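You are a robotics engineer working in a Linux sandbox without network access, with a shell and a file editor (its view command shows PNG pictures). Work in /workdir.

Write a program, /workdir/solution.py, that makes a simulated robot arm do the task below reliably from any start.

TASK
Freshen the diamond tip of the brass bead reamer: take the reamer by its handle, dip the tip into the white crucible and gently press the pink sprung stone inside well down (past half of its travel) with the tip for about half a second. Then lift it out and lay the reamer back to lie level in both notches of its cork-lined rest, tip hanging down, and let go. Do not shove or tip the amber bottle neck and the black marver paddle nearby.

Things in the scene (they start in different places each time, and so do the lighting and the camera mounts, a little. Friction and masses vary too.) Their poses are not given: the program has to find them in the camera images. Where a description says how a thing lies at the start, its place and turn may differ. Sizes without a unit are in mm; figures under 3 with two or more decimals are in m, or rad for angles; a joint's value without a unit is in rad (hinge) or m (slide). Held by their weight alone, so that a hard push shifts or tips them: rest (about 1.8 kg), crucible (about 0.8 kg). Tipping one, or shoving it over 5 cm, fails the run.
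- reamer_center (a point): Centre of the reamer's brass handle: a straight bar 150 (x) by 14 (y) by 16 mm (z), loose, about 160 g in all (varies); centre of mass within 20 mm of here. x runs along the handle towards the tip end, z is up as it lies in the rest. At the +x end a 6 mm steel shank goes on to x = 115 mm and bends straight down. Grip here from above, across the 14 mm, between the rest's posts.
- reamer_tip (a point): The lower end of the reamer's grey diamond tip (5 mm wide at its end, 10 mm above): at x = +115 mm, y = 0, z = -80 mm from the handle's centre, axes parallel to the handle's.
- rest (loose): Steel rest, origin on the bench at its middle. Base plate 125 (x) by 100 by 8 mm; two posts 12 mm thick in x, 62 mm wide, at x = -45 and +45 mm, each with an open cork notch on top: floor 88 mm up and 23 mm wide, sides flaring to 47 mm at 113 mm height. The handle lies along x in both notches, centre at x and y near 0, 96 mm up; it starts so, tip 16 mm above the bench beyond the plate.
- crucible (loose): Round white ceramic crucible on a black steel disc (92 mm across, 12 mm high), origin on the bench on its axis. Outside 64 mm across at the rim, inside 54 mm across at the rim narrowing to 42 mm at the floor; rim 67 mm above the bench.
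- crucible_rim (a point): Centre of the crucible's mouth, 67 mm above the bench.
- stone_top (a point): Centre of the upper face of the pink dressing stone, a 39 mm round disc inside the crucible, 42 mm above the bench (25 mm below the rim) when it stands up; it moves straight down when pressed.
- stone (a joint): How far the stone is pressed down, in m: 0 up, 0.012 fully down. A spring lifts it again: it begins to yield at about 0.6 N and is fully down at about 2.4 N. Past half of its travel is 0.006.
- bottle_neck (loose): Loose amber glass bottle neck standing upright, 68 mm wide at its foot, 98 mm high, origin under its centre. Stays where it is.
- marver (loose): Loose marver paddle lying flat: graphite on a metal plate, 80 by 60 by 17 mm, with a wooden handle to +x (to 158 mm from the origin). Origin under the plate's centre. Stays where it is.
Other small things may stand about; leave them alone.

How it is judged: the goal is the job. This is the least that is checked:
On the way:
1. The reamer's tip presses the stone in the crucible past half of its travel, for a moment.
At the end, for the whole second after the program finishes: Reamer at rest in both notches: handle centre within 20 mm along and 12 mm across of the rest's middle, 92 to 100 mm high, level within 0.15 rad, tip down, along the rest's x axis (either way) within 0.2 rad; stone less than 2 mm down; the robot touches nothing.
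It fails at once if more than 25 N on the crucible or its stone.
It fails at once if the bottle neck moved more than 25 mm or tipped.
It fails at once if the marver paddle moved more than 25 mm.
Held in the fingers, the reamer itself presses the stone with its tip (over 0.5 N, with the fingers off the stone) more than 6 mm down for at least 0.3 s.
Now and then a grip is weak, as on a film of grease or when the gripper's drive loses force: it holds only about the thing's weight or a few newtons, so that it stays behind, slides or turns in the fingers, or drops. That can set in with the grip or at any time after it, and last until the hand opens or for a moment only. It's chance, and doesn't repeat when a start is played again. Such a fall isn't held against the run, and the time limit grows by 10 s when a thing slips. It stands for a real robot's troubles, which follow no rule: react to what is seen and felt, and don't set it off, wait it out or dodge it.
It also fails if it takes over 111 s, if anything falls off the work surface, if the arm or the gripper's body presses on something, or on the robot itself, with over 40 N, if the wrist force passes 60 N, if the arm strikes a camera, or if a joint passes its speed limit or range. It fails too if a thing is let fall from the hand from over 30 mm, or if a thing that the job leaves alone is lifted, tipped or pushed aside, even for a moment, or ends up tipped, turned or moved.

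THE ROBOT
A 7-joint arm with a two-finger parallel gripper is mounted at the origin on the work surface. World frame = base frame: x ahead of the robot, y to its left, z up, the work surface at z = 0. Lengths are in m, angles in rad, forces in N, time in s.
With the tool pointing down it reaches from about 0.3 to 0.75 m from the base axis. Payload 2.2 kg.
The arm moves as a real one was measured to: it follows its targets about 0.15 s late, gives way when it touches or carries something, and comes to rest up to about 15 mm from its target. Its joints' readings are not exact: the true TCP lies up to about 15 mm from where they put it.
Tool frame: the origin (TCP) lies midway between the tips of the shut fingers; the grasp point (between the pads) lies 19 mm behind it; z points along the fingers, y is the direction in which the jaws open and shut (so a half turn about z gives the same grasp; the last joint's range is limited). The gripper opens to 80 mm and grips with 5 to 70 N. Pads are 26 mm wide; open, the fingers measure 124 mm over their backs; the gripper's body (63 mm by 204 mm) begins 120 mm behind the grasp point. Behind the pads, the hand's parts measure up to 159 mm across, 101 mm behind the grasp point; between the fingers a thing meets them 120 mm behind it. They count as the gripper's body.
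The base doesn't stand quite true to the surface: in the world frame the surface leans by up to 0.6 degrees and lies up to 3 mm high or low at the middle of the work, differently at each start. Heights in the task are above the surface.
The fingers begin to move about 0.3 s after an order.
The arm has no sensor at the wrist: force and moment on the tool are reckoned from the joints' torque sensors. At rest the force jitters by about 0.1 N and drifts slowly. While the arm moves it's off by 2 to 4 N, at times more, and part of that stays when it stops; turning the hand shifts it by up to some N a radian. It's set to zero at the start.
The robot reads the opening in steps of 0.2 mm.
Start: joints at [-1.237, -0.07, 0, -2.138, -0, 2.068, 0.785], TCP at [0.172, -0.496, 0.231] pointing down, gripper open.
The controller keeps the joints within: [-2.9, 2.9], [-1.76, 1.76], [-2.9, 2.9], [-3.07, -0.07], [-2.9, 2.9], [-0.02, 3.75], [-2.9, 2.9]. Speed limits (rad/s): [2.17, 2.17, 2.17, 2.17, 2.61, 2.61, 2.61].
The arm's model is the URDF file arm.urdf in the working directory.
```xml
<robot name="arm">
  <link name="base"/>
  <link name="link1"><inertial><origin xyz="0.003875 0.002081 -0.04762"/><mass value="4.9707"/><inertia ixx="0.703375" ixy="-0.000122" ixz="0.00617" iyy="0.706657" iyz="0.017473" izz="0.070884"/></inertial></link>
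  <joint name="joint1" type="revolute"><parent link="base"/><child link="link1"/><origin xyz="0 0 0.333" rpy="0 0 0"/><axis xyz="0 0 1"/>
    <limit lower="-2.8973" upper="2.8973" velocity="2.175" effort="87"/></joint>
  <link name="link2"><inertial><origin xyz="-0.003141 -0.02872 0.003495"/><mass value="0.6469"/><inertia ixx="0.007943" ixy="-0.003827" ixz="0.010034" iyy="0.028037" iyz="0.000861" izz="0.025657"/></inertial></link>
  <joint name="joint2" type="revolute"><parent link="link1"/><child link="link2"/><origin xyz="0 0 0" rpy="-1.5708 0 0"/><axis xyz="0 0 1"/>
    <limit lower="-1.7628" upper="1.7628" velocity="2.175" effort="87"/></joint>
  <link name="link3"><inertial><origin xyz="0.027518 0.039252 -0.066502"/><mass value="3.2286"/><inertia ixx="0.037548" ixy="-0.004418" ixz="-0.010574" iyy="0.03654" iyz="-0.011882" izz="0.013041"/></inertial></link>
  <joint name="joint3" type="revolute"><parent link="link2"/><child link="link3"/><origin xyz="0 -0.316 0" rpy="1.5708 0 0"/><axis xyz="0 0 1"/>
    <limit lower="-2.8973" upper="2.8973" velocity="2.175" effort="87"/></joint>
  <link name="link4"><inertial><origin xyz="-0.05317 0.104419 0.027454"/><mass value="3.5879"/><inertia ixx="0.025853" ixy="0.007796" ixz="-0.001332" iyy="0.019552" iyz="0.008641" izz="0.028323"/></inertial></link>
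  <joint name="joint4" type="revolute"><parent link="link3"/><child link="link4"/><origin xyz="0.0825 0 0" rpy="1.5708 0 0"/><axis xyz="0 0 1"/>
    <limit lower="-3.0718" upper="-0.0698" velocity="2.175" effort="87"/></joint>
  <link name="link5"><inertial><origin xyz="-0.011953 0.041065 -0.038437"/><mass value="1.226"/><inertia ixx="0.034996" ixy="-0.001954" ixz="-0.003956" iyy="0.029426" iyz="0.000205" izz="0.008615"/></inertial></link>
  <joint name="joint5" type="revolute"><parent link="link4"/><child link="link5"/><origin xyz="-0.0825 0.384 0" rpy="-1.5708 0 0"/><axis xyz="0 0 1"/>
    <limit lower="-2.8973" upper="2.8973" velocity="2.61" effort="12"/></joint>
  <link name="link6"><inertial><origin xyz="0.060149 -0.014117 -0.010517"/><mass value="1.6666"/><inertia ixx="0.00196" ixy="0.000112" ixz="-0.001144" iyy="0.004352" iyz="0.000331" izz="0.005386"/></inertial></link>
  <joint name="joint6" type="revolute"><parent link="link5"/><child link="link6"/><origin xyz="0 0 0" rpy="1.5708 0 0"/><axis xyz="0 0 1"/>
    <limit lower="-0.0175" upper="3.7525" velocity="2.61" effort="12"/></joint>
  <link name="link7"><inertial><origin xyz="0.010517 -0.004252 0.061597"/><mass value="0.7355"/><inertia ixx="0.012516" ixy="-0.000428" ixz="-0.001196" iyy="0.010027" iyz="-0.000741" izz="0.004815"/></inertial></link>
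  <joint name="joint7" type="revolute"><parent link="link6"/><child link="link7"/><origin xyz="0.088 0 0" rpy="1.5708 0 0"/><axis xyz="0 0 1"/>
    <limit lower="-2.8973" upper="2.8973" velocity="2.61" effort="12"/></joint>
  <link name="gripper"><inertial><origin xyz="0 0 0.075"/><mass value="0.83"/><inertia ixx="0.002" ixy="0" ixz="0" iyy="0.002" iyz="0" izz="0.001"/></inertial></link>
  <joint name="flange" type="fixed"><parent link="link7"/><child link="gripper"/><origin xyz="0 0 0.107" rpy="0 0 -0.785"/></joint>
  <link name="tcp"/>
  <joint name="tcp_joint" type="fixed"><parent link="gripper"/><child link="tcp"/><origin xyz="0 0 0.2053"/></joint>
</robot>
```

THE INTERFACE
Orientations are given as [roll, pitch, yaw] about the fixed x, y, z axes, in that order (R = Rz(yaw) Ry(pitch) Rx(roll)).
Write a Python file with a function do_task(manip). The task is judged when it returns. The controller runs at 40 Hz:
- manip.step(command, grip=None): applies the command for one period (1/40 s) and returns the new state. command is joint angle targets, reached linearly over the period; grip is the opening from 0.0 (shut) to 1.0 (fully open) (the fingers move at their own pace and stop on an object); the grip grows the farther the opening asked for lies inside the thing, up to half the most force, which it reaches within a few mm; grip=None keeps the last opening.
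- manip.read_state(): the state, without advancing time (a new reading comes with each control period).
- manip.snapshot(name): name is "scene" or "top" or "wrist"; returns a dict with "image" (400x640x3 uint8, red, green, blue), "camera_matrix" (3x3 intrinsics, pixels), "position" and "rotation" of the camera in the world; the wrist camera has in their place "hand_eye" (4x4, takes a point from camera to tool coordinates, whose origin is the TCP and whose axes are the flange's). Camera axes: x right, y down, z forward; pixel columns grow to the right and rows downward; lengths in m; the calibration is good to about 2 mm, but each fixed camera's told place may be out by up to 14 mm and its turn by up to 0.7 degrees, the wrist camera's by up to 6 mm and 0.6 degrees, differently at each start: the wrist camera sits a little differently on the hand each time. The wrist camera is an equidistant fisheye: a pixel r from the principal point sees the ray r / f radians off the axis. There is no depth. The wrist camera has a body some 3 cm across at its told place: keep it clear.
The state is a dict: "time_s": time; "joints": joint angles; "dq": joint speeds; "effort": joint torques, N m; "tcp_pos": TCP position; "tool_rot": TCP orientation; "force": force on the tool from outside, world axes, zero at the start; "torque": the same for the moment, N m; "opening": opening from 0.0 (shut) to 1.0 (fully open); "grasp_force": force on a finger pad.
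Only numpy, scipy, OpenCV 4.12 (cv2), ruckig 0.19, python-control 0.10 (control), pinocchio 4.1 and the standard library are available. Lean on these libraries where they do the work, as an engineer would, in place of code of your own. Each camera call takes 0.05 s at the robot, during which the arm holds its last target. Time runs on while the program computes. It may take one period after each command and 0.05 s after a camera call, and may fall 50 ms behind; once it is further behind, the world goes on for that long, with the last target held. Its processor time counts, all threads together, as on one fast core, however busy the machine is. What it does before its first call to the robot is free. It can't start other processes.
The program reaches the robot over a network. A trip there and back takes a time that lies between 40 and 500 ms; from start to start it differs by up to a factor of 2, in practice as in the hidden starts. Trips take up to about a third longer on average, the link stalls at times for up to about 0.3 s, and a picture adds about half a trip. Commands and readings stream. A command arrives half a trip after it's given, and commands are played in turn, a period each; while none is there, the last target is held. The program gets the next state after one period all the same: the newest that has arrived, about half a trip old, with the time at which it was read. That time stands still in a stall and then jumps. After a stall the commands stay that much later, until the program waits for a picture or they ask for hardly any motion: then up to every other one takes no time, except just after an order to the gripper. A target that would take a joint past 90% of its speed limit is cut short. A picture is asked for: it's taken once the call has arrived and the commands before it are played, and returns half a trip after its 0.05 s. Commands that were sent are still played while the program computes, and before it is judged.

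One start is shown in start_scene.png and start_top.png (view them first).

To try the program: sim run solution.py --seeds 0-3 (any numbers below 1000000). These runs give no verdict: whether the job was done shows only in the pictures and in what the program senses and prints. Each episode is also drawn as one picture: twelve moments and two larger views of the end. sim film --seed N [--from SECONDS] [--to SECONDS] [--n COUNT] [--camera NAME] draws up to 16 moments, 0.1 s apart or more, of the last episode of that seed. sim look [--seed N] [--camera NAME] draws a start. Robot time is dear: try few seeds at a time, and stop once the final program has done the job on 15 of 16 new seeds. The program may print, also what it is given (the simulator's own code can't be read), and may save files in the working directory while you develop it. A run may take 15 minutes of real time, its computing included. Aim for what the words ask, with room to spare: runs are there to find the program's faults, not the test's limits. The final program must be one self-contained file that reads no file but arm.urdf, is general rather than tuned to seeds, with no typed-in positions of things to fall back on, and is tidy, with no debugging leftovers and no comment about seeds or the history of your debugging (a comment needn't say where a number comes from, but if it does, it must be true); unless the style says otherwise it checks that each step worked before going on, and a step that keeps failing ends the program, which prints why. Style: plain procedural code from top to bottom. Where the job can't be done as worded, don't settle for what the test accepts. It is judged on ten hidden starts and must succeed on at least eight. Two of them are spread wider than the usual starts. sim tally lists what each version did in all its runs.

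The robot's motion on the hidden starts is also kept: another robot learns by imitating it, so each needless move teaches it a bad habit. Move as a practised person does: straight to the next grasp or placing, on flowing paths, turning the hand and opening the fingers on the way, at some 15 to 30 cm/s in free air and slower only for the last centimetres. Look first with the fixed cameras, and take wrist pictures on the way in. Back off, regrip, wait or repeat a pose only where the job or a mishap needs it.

View /workdir/start_scene.png

View /workdir/start_top.png

```bash
cd /workdir; ls -la; sim --help; sim run --help; sim look --help; sim film --help; nproc; python3 -V; python3 -c "import matplotlib"
```

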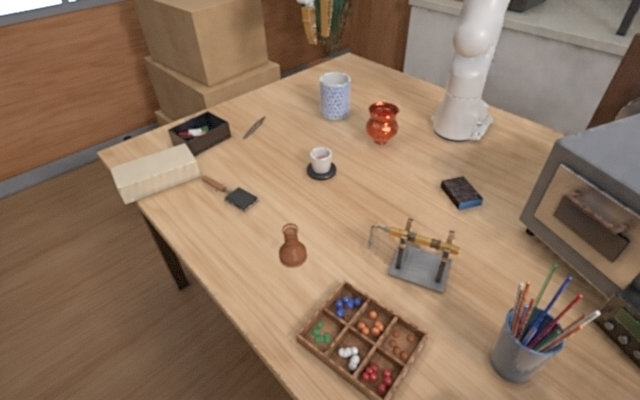

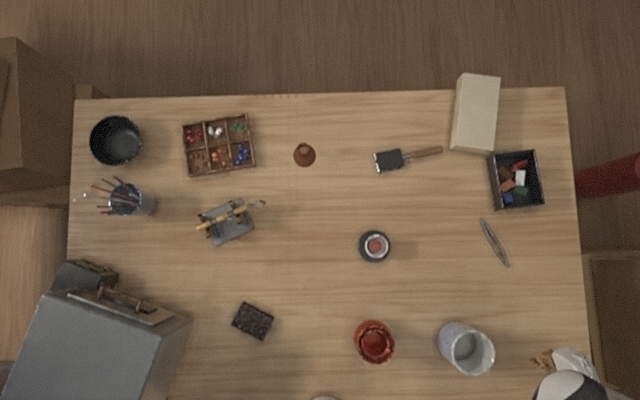

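```text
total 696
drwxr-xr-x  3 agent agent   4096 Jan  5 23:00 .
drwxr-xr-x 23 root  root    4096 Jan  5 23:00 ..
-rw-r--r--  1 agent agent   3568 Jan  1  1970 arm.urdf
drwxr-xr-x  2 agent agent   4096 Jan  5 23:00 pics
-rw-r--r--  1 agent agent 339116 Jan  1  1970 start_scene.png
-rw-r--r--  1 agent agent 355242 Jan  1  1970 start_top.png
usage: sim [-h] {run,look,film,tally} ...

positional arguments:
  {run,look,film,tally}

options:
  -h, --help            show this help message and exit
usage: sim run [-h] [--seeds SEEDS] [--film] program

positional arguments:
  program

options:
  -h, --help     show this help message and exit
  --seeds SEEDS
  --film
usage: sim look [-h] [--seed SEED] [--camera CAMERA]

options:
  -h, --help       show this help message and exit
  --seed SEED
  --camera CAMERA
usage: sim film [-h] [--seed SEED] [--from START] [--to STOP] [--n N]
                [--camera CAMERA]

options:
  -h, --help       show this help message and exit
  --seed SEED
  --from START
  --to STOP
  --n N
  --camera CAMERA
4
Python 3.13.15
```

```bash
cd /workdir; ls pics; sim tally; for s in 1 2 3; do sim look --seed $s; done; sim look --seed 1 --camera wrist; ls -la pics
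```

```text
no runs yet
picture: /workdir/pics/look_1.png
picture: /workdir/pics/look_2.png
picture: /workdir/pics/look_3.png
picture: /workdir/pics/look_4.png
total 1328
drwxr-xr-x 2 agent agent   4096 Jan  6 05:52 .
drwxr-xr-x 4 agent agent   4096 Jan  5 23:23 ..
-rw-r--r-- 1 agent agent 336578 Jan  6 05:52 look_1.png
-rw-r--r-- 1 agent agent 336016 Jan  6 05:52 look_2.png
-rw-r--r-- 1 agent agent 341981 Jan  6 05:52 look_3.png
-rw-r--r-- 1 agent agent 323690 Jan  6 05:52 look_4.png
```

View /workdir/pics/look_1.png

View /workdir/pics/look_2.png

View /workdir/pics/look_3.png

View /workdir/pics/look_4.png

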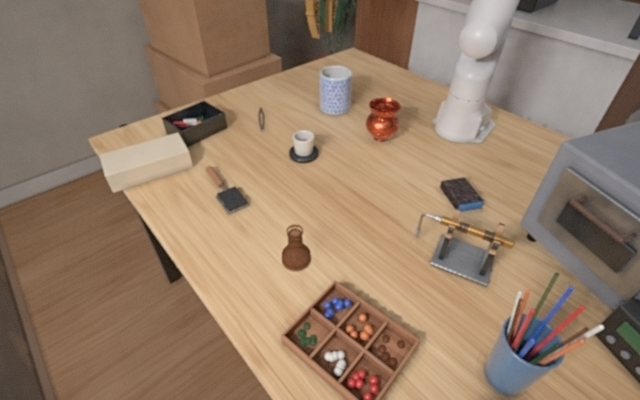

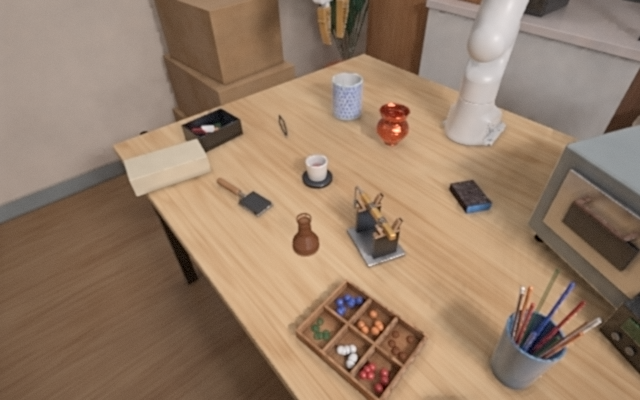

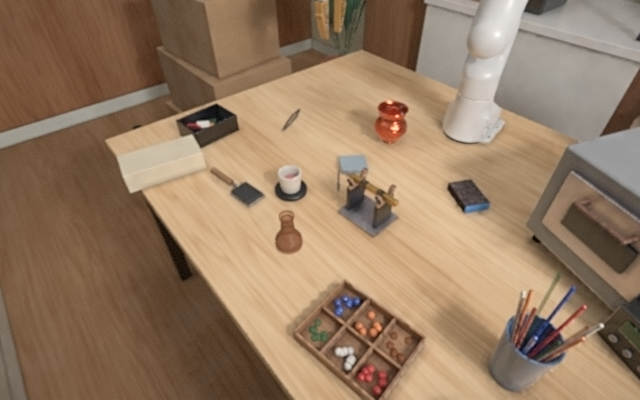

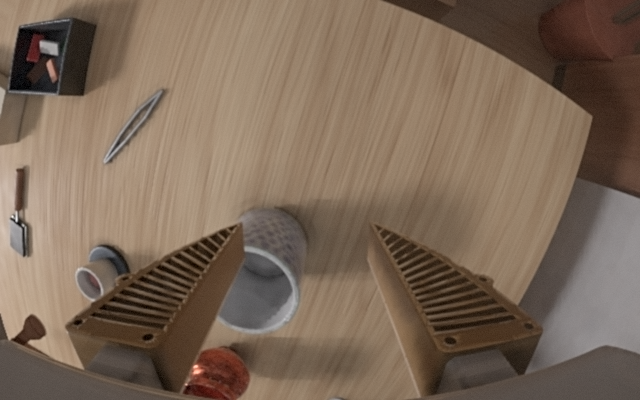

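```bash
cd /workdir; mkdir -p dev/looks; cat > dev/probe0.py <<'E'
import pickle, numpy as np, time
def do_task(manip):
    d={n:manip.snapshot(n) for n in ("scene","top","wrist")}
    s=manip.read_state(); d['state']=s
    for n in ("scene","top","wrist"):
        print(n,{k:np.round(v,4).tolist() for k,v in d[n].items() if k!='image'})
    print(s)
    pickle.dump(d,open('/workdir/dev/p0_%d.pkl'%int(time.time()*1000),'wb'))
E
sim run dev/probe0.py --seeds 0; ls dev
for s in $(seq 0 23); do for c in top scene; do f=$(sim look --seed $s --camera $c | awk '{print $2}'); mv $f dev/looks/${c}_$s.png; done; done
python3 -c "
import cv2,numpy as np
ims=[cv2.imread(f'dev/looks/top_{s}.png')[90:390,130:530] for s in range(24)]
cv2.imwrite('dev/m.png',np.vstack([np.hstack(ims[i*4:i*4+4]) for i in range(6)]))"
```

View /workdir/dev/m.png

```text
seed 0: ran (3.48 s)
  peaks (forces smoothed over 0.04 s; joint_speed as a share of its limit): {'wrist_N': 0.05, 'joint_speed': 0.0}
  printed:
    scene {'camera_matrix': [[374.7334, 0.0, 321.0983], [0.0, 374.7334, 195.2437], [0.0, 0.0, 1.0]], 'position': [1.047, 0.5262, 0.7253], 'rotation': [-2.3261, -0.0177, 2.4572]}
    top {'camera_matrix': [[423.5757, 0.0, 315.4754], [0.0, 423.5757, 196.1046], [0.0, 0.0, 1.0]], 'position': [0.4858, -0.0149, 1.2214], 'rotation': [-3.0164, 0.0042, -1.5838]}
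    wrist {'camera_matrix': [[309.7069, 0.0, 314.0393], [0.0, 309.7069, 198.7313], [0.0, 0.0, 1.0]], 'hand_eye': [[0.0002, -0.972, -0.2352, 0.0703], [1.0, 0.0001, 0.0003, 0.0019], [-0.0002, -0.2352, 0.972, -0.1857], [0.0, 0.0, 0.0, 1.0]]}
    {'time_s': 1.9333, 'joints': array([-1.23700400e+00, -7.09046580e-02,  1.10620899e-05, -2.14006497e+00,
            4.66287509e-06,  2.06799482e+00,  7.84993863e-01]), 'dq': array([-5.58072978e-04, -7.79027453e-04,  1.76788768e-03, -4.45649403e-04,
           -4.90900680e-05,  5.64727038e-04,  7.47115758e-04]), 'effort': array([ -0.16495313, -27.68810414,  -0.20837614,  22.85274457,
             0.5553697 ,   2.39579929,   0.05198749]), 'tcp_pos': array([ 0.17177153, -0.49532978,  0.23056571]), 'tool_rot': array([-3.14158933e+00,  1.16548926e-03, -1.23698905e+00]), 'force': array([ 0.43653982, -0.3213707 , -0.06358142]), 'torque': array([-0.06062251, -0.05450697, -0.02452361]), 'grasp_force': 0.0, 'opening': 1.0004347826086957}
1 run
looks
p0_1799215340038.pkl
probe0.py
```

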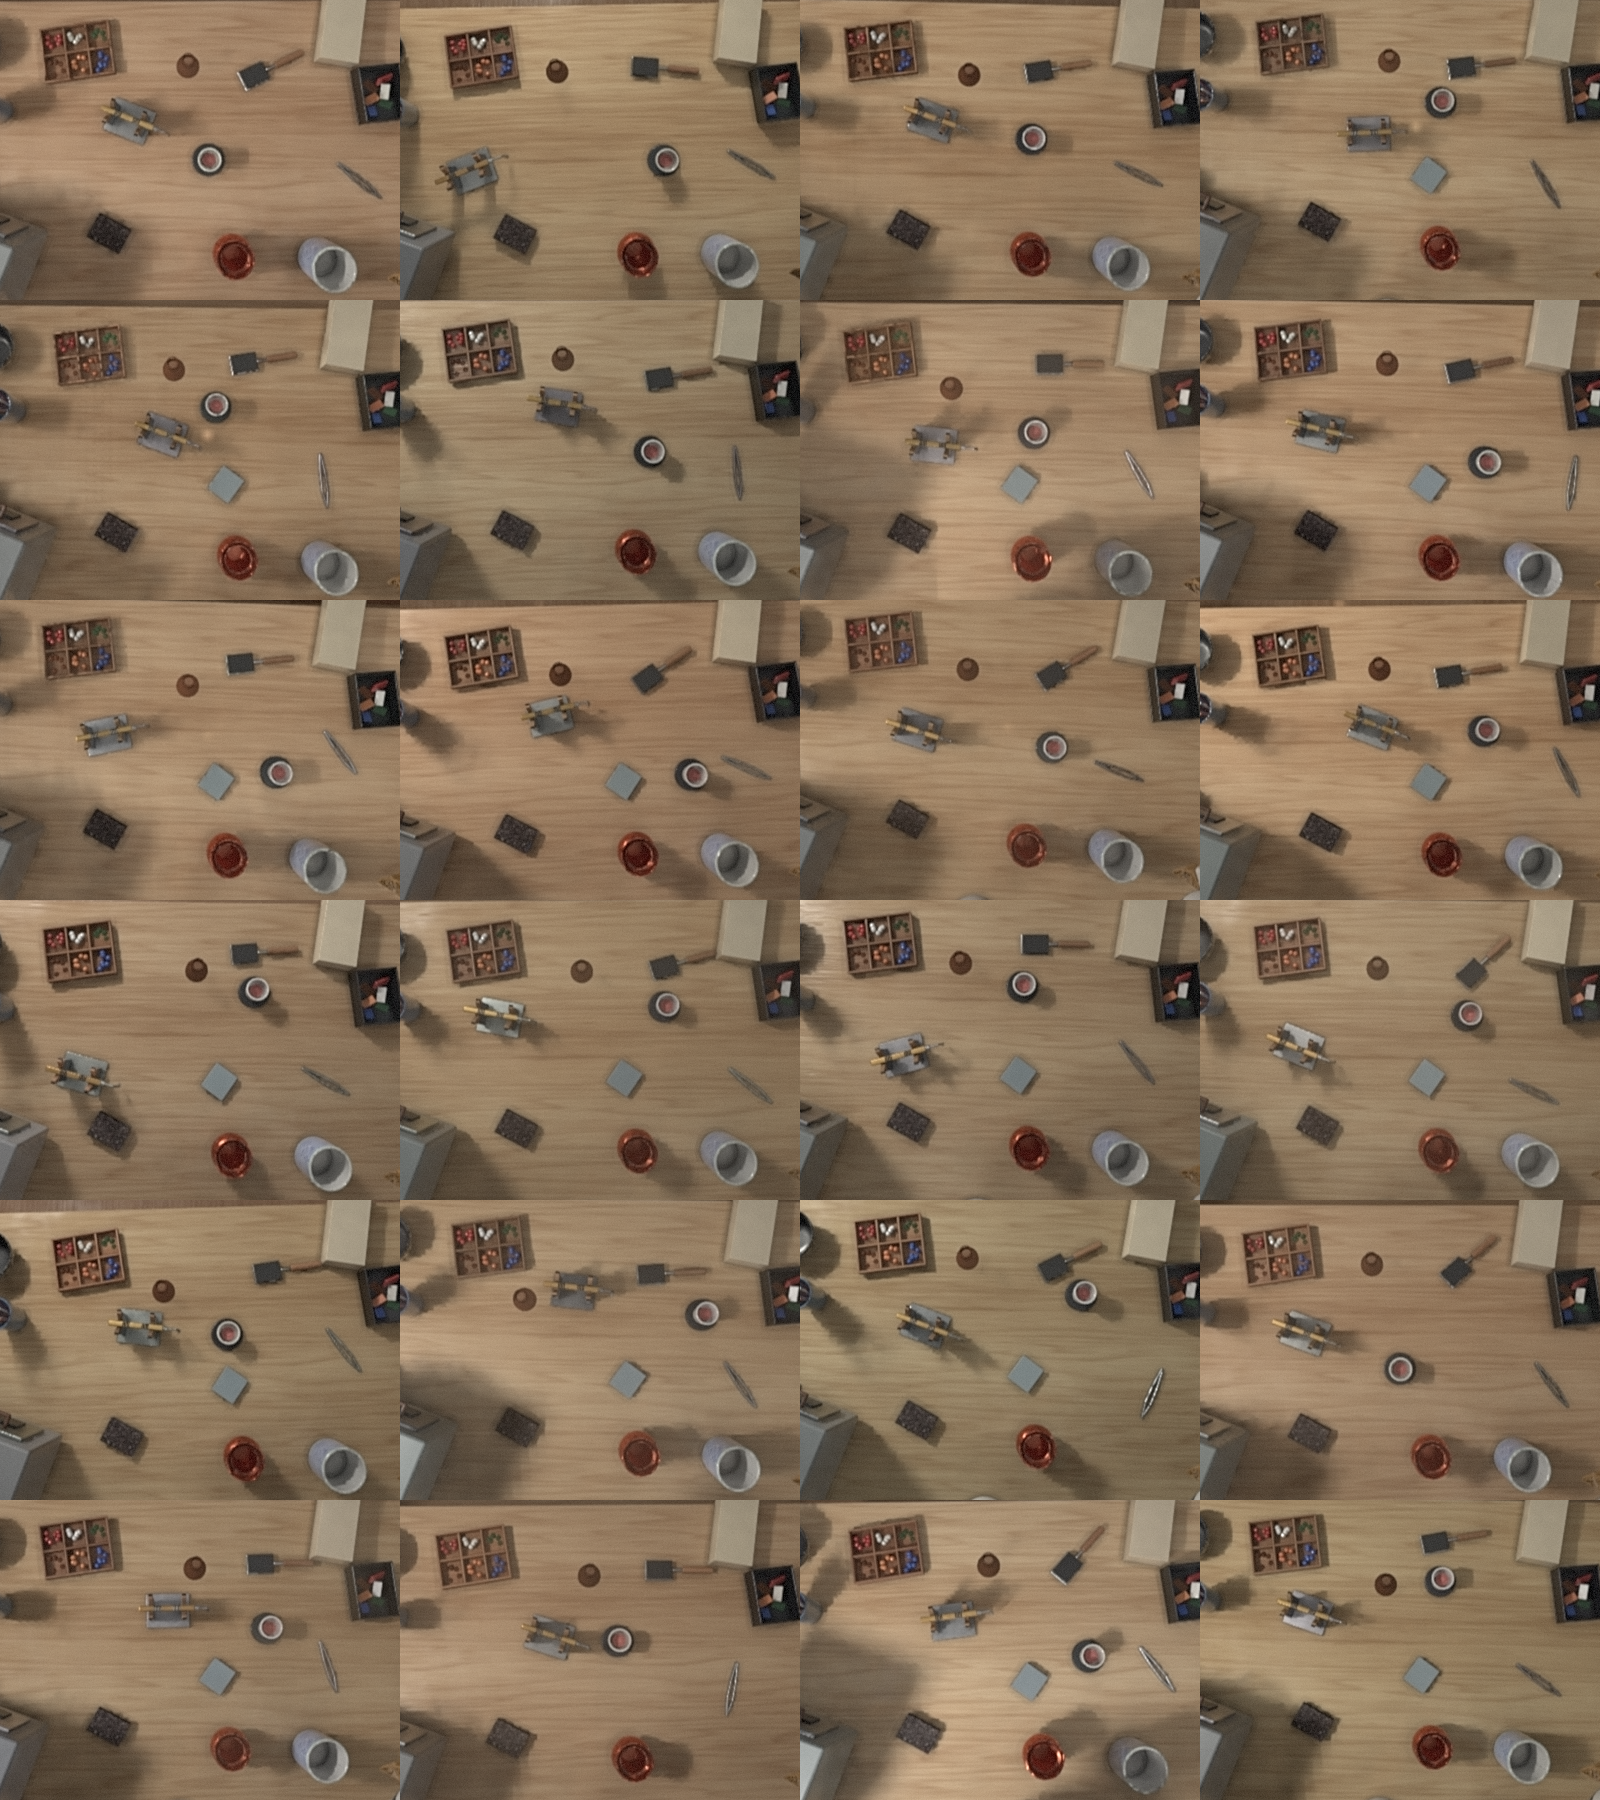

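```bash
cd /workdir; python3 -c "
import cv2,numpy as np
P={0:(130,120),3:(170,133),13:(100,117),17:(175,90),6:(135,143),22:(153,120)}
C={0:(209,160),3:(240,102),13:(265,106),17:(302,114),6:(234,132),22:(290,156)}
r=[]
for D in (P,C):
  r.append(np.hstack([cv2.resize(cv2.imread(f'dev/looks/top_{s}.png')[90+y-40:90+y+40,130+x-50:130+x+50],None,fx=3,fy=3,interpolation=cv2.INTER_CUBIC) for s,(x,y) in D.items()]))
r.append(np.hstack([cv2.resize(cv2.imread(f'dev/looks/scene_{s}.png')[110:310,210:510],None,fx=2,fy=2,interpolation=cv2.INTER_CUBIC) for s in (0,3,13)]))
r.append(np.hstack([cv2.resize(cv2.imread(f'dev/looks/scene_{s}.png')[110:310,210:510],None,fx=2,fy=2,interpolation=cv2.INTER_CUBIC) for s in (17,6,22)]))
cv2.imwrite('dev/m.png',np.vstack(r))"
```

View /workdir/dev/m.png

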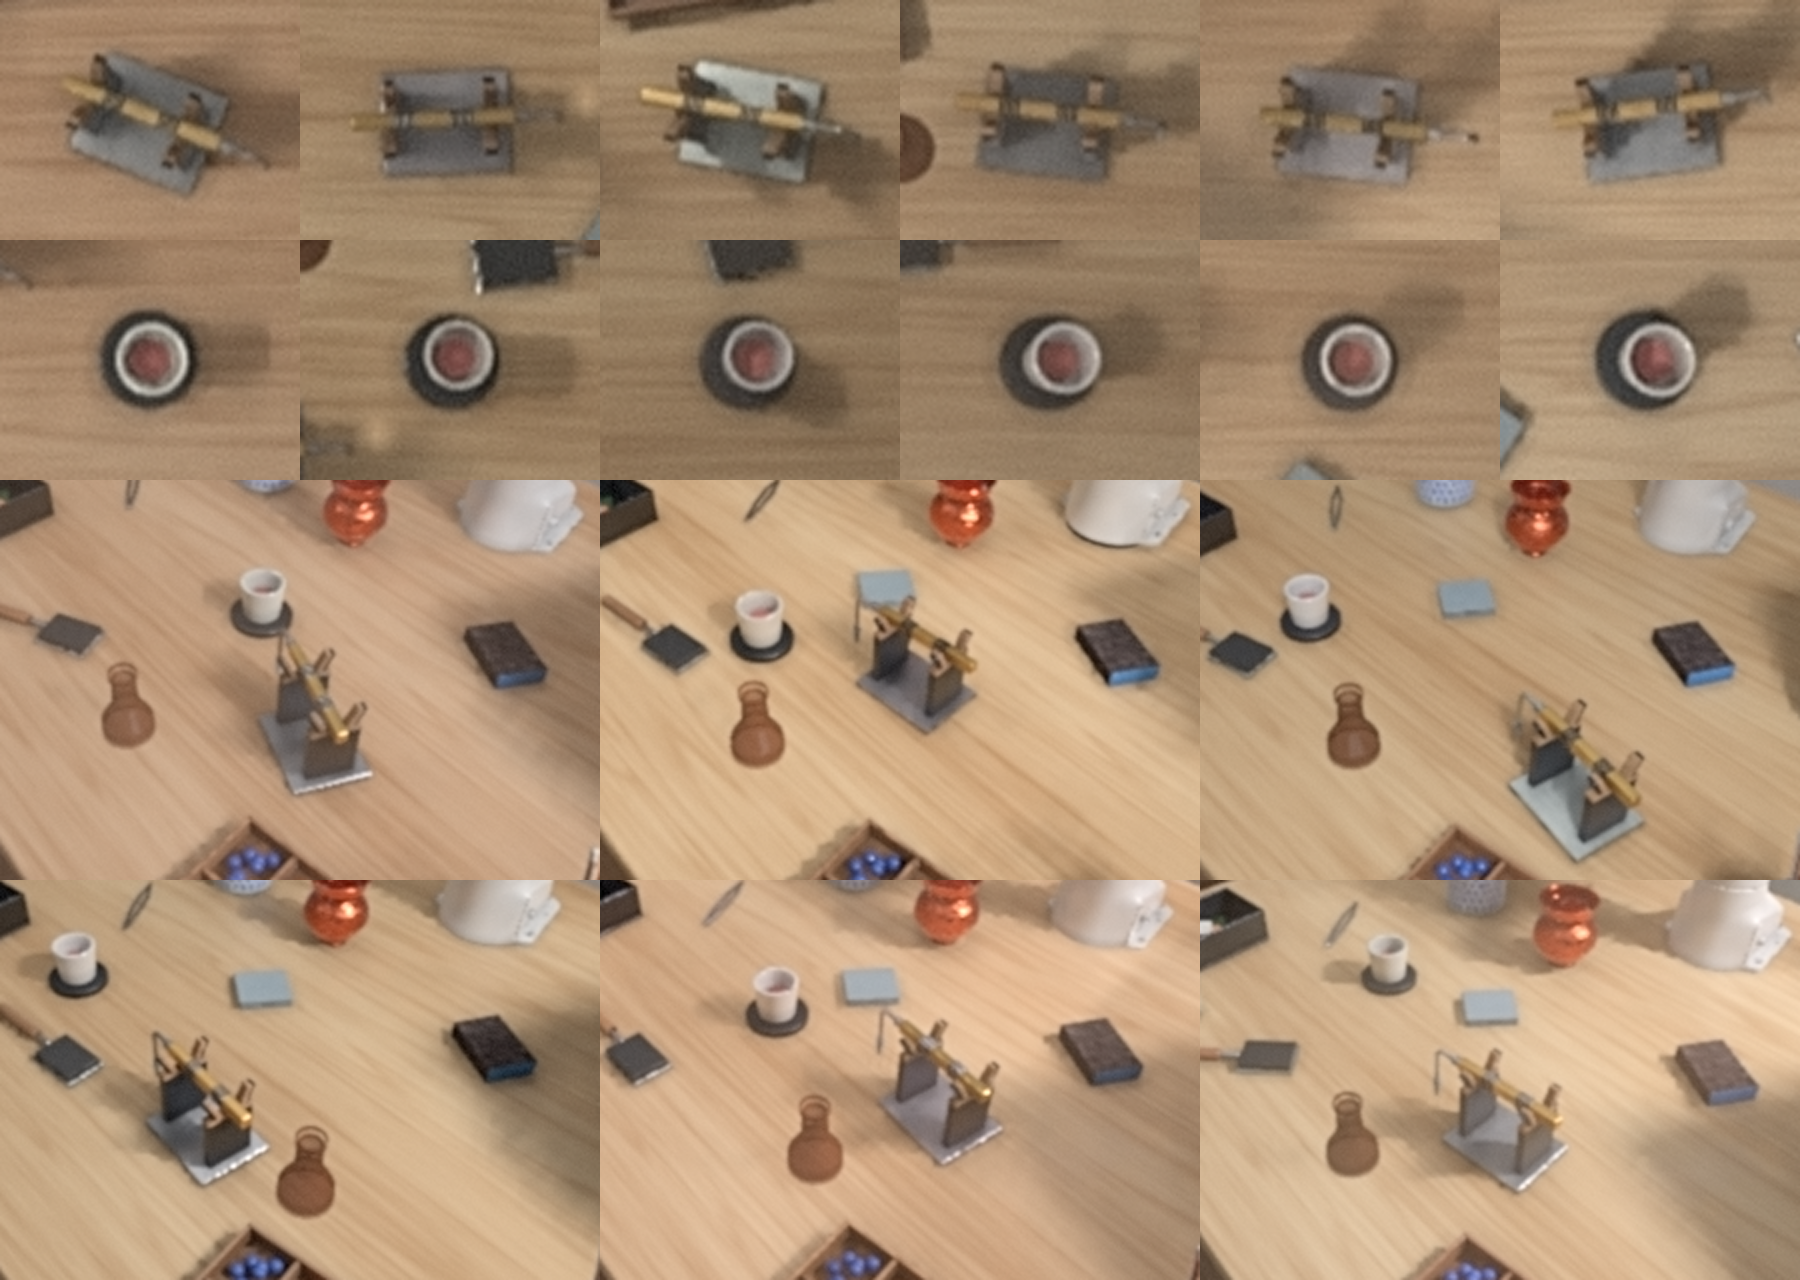

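```bash
cd /workdir; cat > dev/base.py <<'E'
import cv2
import numpy as np
import pinocchio as pin
from scipy.spatial.transform import Rotation
cv2.setNumThreads(1)
DT = 1/40
MODEL = pin.buildModelFromUrdf("/workdir/arm.urdf")
DATA = MODEL.createData()
TCP = MODEL.getFrameId("tcp")

def pose(position=(0,0,0), rpy=(0,0,0)):
    T = np.eye(4); T[:3,:3] = Rotation.from_euler("xyz", rpy).as_matrix(); T[:3,3] = position
    return T
def apply(T, p): return np.asarray(p) @ T[:3,:3].T + T[:3,3]
def fk(q):
    pin.framesForwardKinematics(MODEL, DATA, np.asarray(q, float))
    return DATA.oMf[TCP].homogeneous.copy()
def jac(q): return pin.computeFrameJacobian(MODEL, DATA, np.asarray(q,float), TCP, pin.LOCAL_WORLD_ALIGNED)
def ik(T, q, q3):
    q = np.array(q, float); q[2] = q3
    free = [0,1,3,4,5,6]
    for _ in range(40):
        N = fk(q)
        e = np.r_[T[:3,3]-N[:3,3], pin.log3(T[:3,:3] @ N[:3,:3].T)]
        if np.abs(e).max() < 1e-6: return q
        d = np.linalg.lstsq(jac(q)[:,free], e, rcond=1e-4)[0]
        q[free] += d*min(1, .4/np.abs(d).max())
    return None

def fixed_view(s): return dict(image=s["image"], K=np.array(s["camera_matrix"]), T=pose(s["position"], s["rotation"]), fisheye=False)
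def project(view, pts):
    p = (np.asarray(pts) - view["T"][:3,3]) @ view["T"][:3,:3]
    if view["fisheye"]:
        r = np.maximum(np.hypot(p[...,0], p[...,1]), 1e-9)
        xy = p[...,:2]*(np.arctan2(r, p[...,2])/r)[...,None]
    else: xy = p[...,:2]/p[...,2:]
    return xy*np.diag(view["K"])[:2] + view["K"][:2,2]
def sample(img, px):
    px = px.astype(np.float32)
    return cv2.remap(img, px[...,0], px[...,1], cv2.INTER_LINEAR, borderMode=cv2.BORDER_REPLICATE)
CELL=0.003
GX, GY = np.meshgrid(np.arange(0.2,0.86,CELL), np.arange(-0.6,0.6,CELL), indexing="ij")
def plan_view(view, img, z):
    return sample(img, project(view, np.dstack([GX,GY,np.full_like(GX,z)])))
def colour_maps(view):
    lg = np.log(cv2.GaussianBlur(view["image"].astype(np.float32),(0,0),0.7)+8)
    bench = np.median(plan_view(view, lg, 0)[::4,::4].reshape(-1,3),0)
    r,g,b = cv2.split(lg-bench)
    grey = np.clip((b-r)/(0.6*(bench[0]-bench[2])),0,1)
    return dict(grey=grey, yellow=np.clip((g-b)/0.2,-1,1), pink=np.clip((r-2*g+b)/0.4,0,1), light=np.clip((r+g+b)/3,-1,0.5))
def kgrid(n):
    return np.meshgrid(*[np.arange(-n,n+1)*CELL]*2, indexing="ij")
def mean_over(img, mask):
    return cv2.filter2D(img, -1, (mask/mask.sum()).astype(np.float32))
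def find_crucible(view, m):
    r = np.hypot(*kgrid(22))
    pink = mean_over(plan_view(view,m["pink"],0.042), r<0.015)
    rim = mean_over(plan_view(view,m["grey"],0.067), abs(r-0.0295)<0.003)
    g = plan_view(view,m["grey"],0.012)
    disc = mean_over(g, abs(r-0.040)<0.004) - mean_over(g, abs(r-0.058)<0.005)
    s = pink*rim*np.maximum(disc,0)
    i = np.unravel_index(s.argmax(), s.shape)
    s2=s[np.hypot(GX-GX[i],GY-GY[i])>0.05].max()
    return np.array([GX[i],GY[i],0]), s[i], s2
def find_rest(view, m):
    kx,ky = kgrid(34)
    grey = plan_view(view,m["grey"],0.008); yel = plan_view(view,m["yellow"],0.102)
    best=[]
    yaws=np.arange(0,np.pi,np.pi/36)
    for yaw in yaws:
        u,v = abs(kx*np.cos(yaw)+ky*np.sin(yaw)), abs(ky*np.cos(yaw)-kx*np.sin(yaw))
        out = np.maximum(u-0.0625, v-0.05)
        k=lambda a,b:(a/a.sum()-b/b.sum()).astype(np.float32)
        plate = cv2.filter2D(grey,-1,k(out<0,(out>0.003)&(out<0.015)))
        bar = cv2.filter2D(yel,-1,k((u<0.075)&(v<0.006),(u<0.075)&(v>0.010)&(v<0.02)))
        best.append(np.maximum(plate,0)*np.maximum(bar,0))
    s=np.array(best); k,*i=np.unravel_index(s.argmax(),s.shape); i=tuple(i)
    s2=s.max(0)[np.hypot(GX-GX[i],GY-GY[i])>0.08].max()
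    return pose([GX[i],GY[i],0],[0,0,yaws[k]]), s.max(), s2
def shank_score(view,m,T):
    x,y=np.meshgrid(np.linspace(0.085,0.112,10),np.arange(-0.018,0.0181,0.002))
    g=sample(m["grey"],project(view,apply(T,np.dstack([x,y,np.full_like(x,0.096)])))).mean(1)
    return (g[4:-4]-(g[:-8]+g[8:])/2).max()
E
cat > dev/t1.py <<'E'
from base import *
import pickle,glob,time
d=pickle.load(open(glob.glob('p0_*')[0],'rb'))
for s in range(24):
    v=fixed_view(d['top']); v['image']=cv2.imread(f'looks/top_{s}.png')[...,::-1]
    t=time.process_time(); m=colour_maps(v); c,a,b=find_crucible(v,m); T,e,f=find_rest(v,m)
    print(s,c.round(3),'%.2f %.2f'%(a,b),T[:2,3].round(3),round(np.degrees(np.arctan2(T[1,0],T[0,0]))-180),'%.2f %.2f'%(e,f),'shank %.2f %.2f'%(shank_score(v,m,T),shank_score(v,m,T@pose(rpy=(0,0,np.pi)))),'%.2f'%(time.process_time()-t))
for p,yaw in (((.55,.2),-90),((.55,.25),-115),((.45,.35),-115),((.42,.38),-130),((.68,.15),-125),((.65,.35),-125)):
    print(p,yaw); q=np.array([np.arctan2(p[1],p[0]),.3,0,-2,0,2.2,2.5])
    for q3 in np.arange(0,-1.7,-.2):
        q=ik(pose([*p,.08],[np.pi,0,np.radians(yaw)]),q,q3)
        if q is None: break
        fk(q); print('  ',q.round(2),DATA.oMi[4].translation.round(2))
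E
cd dev; python3 t1.py
```

```text
0 [ 0.485 -0.072  0.   ] 0.65 0.20 [0.602 0.15 ] -115 0.40 0.16 shank 0.01 0.47 0.40
1 [ 0.482 -0.228  0.   ] 0.79 0.24 [0.458 0.312] -70 0.35 0.23 shank 0.02 0.24 0.35
2 [ 0.542 -0.138  0.   ] 0.75 0.18 [0.602 0.138] -110 0.34 0.19 shank 0.03 0.37 0.35
3 [ 0.647 -0.168  0.   ] 0.66 0.33 [0.557 0.042] -90 0.35 0.10 shank 0.00 0.17 0.35
4 [ 0.635 -0.096  0.   ] 0.73 0.31 [0.56  0.057] -110 0.41 0.13 shank 0.00 0.42 0.35
5 [ 0.506 -0.192  0.   ] 0.71 0.25 [0.638 0.069] -100 0.41 0.24 shank 0.02 0.22 0.34
6 [ 0.56  -0.147  0.   ] 0.51 0.16 [0.53  0.135] -95 0.38 0.09 shank 0.01 0.28 0.35
7 [ 0.476 -0.288  0.   ] 0.81 0.27 [0.572 0.177] -105 0.31 0.13 shank 0.00 0.47 0.35
8 [ 0.446 -0.264  0.   ] 0.68 0.19 [0.557 0.213] -80 0.39 0.16 shank 0.01 0.44 0.35
9 [ 0.44  -0.306  0.   ] 0.68 0.21 [0.614 0.093] -75 0.38 0.29 shank 0.00 0.20 0.35
10 [ 0.518 -0.195  0.   ] 0.57 0.21 [0.572 0.186] -110 0.26 0.21 shank 0.01 0.32 0.35
11 [ 0.563 -0.288  0.   ] 0.69 0.34 [0.581 0.027] -110 0.32 0.12 shank 0.00 0.35 0.34
12 [ 0.677 -0.21   0.   ] 0.82 0.18 [0.449 0.282] -105 0.31 0.29 shank 0.00 0.33 0.35
13 [ 0.635 -0.237  0.   ] 0.65 0.20 [0.611 0.237] -100 0.27 0.10 shank 0.01 0.36 0.34
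14 [ 0.692 -0.117  0.   ] 0.76 0.23 [0.5   0.219] -75 0.34 0.29 shank 0.05 0.20 0.35
15 [ 0.608 -0.243  0.   ] 0.51 0.23 [0.527 0.24 ] -115 0.30 0.12 shank 0.00 0.55 0.34
16 [ 0.557 -0.126  0.   ] 0.66 0.31 [0.578 0.123] -100 0.37 0.18 shank 0.01 0.26 0.34
17 [ 0.608 -0.345  0.   ] 0.64 0.19 [0.683 0.027] -100 0.26 0.10 shank 0.01 0.31 0.34
18 [ 0.668 -0.285  0.   ] 0.82 0.31 [0.584 0.162] -110 0.33 0.11 shank 0.03 0.55 0.34
19 [ 0.461 -0.048  0.   ] 0.48 0.16 [0.566 0.219] -110 0.26 0.23 shank 0.01 0.37 0.34
20 [ 0.572 -0.243  0.   ] 0.62 0.27 [0.623 0.042] -90 0.38 0.15 shank 0.00 0.50 0.34
21 [ 0.536 -0.099  0.   ] 0.56 0.18 [0.554 0.09 ] -110 0.26 0.18 shank 0.02 0.45 0.34
22 [ 0.491 -0.3    0.   ] 0.76 0.20 [0.602 0.087] -80 0.34 0.13 shank 0.00 0.47 0.34
23 [ 0.71  -0.168  0.   ] 0.75 0.32 [0.626 0.213] -110 0.34 0.31 shank 0.00 0.68 0.34
(0.55, 0.2) -90
   [ 0.35  0.3   0.   -2.08 -0.    2.37  2.7 ] [0.16 0.06 0.61]
   [ 0.54  0.3  -0.2  -2.08  0.08  2.37  2.65] [0.16 0.07 0.61]
   [ 0.74  0.32 -0.4  -2.07  0.18  2.36  2.58] [0.15 0.09 0.61]
   [ 0.93  0.36 -0.6  -2.07  0.28  2.35  2.51] [0.14 0.11 0.61]
   [ 1.12  0.42 -0.8  -2.06  0.41  2.32  2.43] [0.13 0.14 0.6 ]
   [ 1.29  0.52 -1.   -2.05  0.58  2.26  2.32] [0.12 0.17 0.58]
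   [ 1.44  0.71 -1.2  -2.02  0.81  2.15  2.18] [0.11 0.22 0.55]
   [ 1.54  1.   -1.4  -1.99  1.09  1.93  2.04] [0.09 0.27 0.49]
   [ 1.57  1.38 -1.6  -1.97  1.38  1.62  1.96] [0.08 0.31 0.4 ]
(0.55, 0.25) -115
   [ 0.43  0.34  0.   -2.   -0.    2.35  3.22] [0.17 0.08 0.6 ]
   [ 0.62  0.35 -0.2  -2.    0.1   2.34  3.15] [0.16 0.09 0.6 ]
   [ 0.81  0.37 -0.4  -2.    0.2   2.34  3.09] [0.15 0.11 0.6 ]
   [ 0.99  0.41 -0.6  -1.99  0.31  2.32  3.01] [0.14 0.13 0.6 ]
   [ 1.18  0.48 -0.8  -1.98  0.45  2.28  2.92] [0.13 0.16 0.59]
   [ 1.34  0.6  -1.   -1.97  0.63  2.21  2.81] [0.12 0.19 0.57]
   [ 1.48  0.78 -1.2  -1.94  0.86  2.09  2.68] [0.1  0.24 0.54]
   [ 1.57  1.06 -1.4  -1.92  1.12  1.88  2.56] [0.08 0.28 0.48]
   [ 1.59  1.4  -1.6  -1.9   1.4   1.6   2.49] [0.07 0.31 0.39]
(0.45, 0.35) -115
   [ 0.66  0.26  0.   -2.14 -0.    2.39  3.45] [0.13 0.1  0.62]
   [ 0.86  0.26 -0.2  -2.13  0.08  2.39  3.4 ] [0.12 0.11 0.62]
   [ 1.05  0.28 -0.4  -2.13  0.16  2.39  3.34] [0.11 0.12 0.62]
   [ 1.25  0.31 -0.6  -2.13  0.25  2.37  3.28] [0.1  0.14 0.61]
   [ 1.44  0.37 -0.8  -2.12  0.37  2.35  3.2 ] [0.08 0.16 0.61]
   [ 1.62  0.47 -1.   -2.11  0.53  2.3   3.09] [0.06 0.18 0.6 ]
   [ 1.78  0.64 -1.2  -2.09  0.76  2.19  2.95] [0.03 0.22 0.57]
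   [ 1.89  0.95 -1.4  -2.05  1.06  1.97  2.79] [-0.01  0.28  0.51]
   [ 1.92  1.36 -1.6  -2.03  1.37  1.64  2.69] [-0.03  0.32  0.4 ]
(0.42, 0.38) -130
   [ 0.74  0.25  0.   -2.15 -0.    2.4   3.79] [0.12 0.11 0.62]
   [ 0.93  0.25 -0.2  -2.15  0.07  2.4   3.74] [0.11 0.12 0.62]
   [ 1.13  0.27 -0.4  -2.15  0.15  2.39  3.68] [0.1  0.13 0.62]
   [ 1.32  0.3  -0.6  -2.14  0.24  2.38  3.62] [0.08 0.14 0.61]
   [ 1.52  0.35 -0.8  -2.14  0.36  2.36  3.54] [0.07 0.16 0.61]
   [ 1.7   0.45 -1.   -2.13  0.52  2.31  3.44] [0.05 0.19 0.6 ]
   [ 1.87  0.63 -1.2  -2.1   0.75  2.21  3.29] [0.01 0.22 0.57]
   [ 1.98  0.93 -1.4  -2.07  1.05  1.99  3.13] [-0.03  0.27  0.51]
   [ 2.    1.36 -1.6  -2.04  1.37  1.64  3.02] [-0.05  0.31  0.4 ]
(0.68, 0.15) -125
   [ 0.22  0.6   0.   -1.58 -0.    2.19  3.18] [0.24 0.05 0.55]
   [ 0.38  0.61 -0.2  -1.58  0.14  2.18  3.1 ] [0.24 0.08 0.55]
   [ 0.54  0.64 -0.4  -1.58  0.28  2.16  3.02] [0.23 0.1  0.54]
   [ 0.7   0.7  -0.6  -1.57  0.44  2.13  2.94] [0.23 0.13 0.53]
   [ 0.84  0.78 -0.8  -1.55  0.61  2.07  2.85] [0.22 0.16 0.52]
   [ 0.96  0.9  -1.   -1.54  0.8   1.98  2.76] [0.21 0.19 0.49]
   [ 1.05  1.06 -1.2  -1.52  1.01  1.86  2.68] [0.21 0.21 0.46]
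   [ 1.11  1.25 -1.4  -1.5   1.24  1.71  2.62] [0.21 0.24 0.42]
   [ 1.12  1.46 -1.6  -1.49  1.47  1.53  2.59] [0.21 0.25 0.37]
(0.65, 0.35) -125
   [ 0.49  0.75  0.   -1.34 -0.    2.08  3.46] [0.24 0.13 0.51]
   [ 0.64  0.76 -0.2  -1.34  0.16  2.08  3.38] [0.23 0.15 0.51]
   [ 0.78  0.79 -0.4  -1.33  0.32  2.06  3.3 ] [0.22 0.17 0.5 ]
   [ 0.91  0.84 -0.6  -1.32  0.49  2.02  3.23] [0.21 0.19 0.49]
   [ 1.03  0.92 -0.8  -1.3   0.67  1.96  3.15] [0.2  0.21 0.48]
   [ 1.12  1.03 -1.   -1.29  0.86  1.88  3.08] [0.19 0.24 0.46]
   [ 1.2   1.16 -1.2  -1.27  1.06  1.77  3.02] [0.18 0.25 0.43]
   [ 1.24  1.32 -1.4  -1.26  1.28  1.65  2.98] [0.18 0.27 0.4 ]
   [ 1.25  1.48 -1.6  -1.25  1.49  1.51  2.96] [0.18 0.27 0.36]
```

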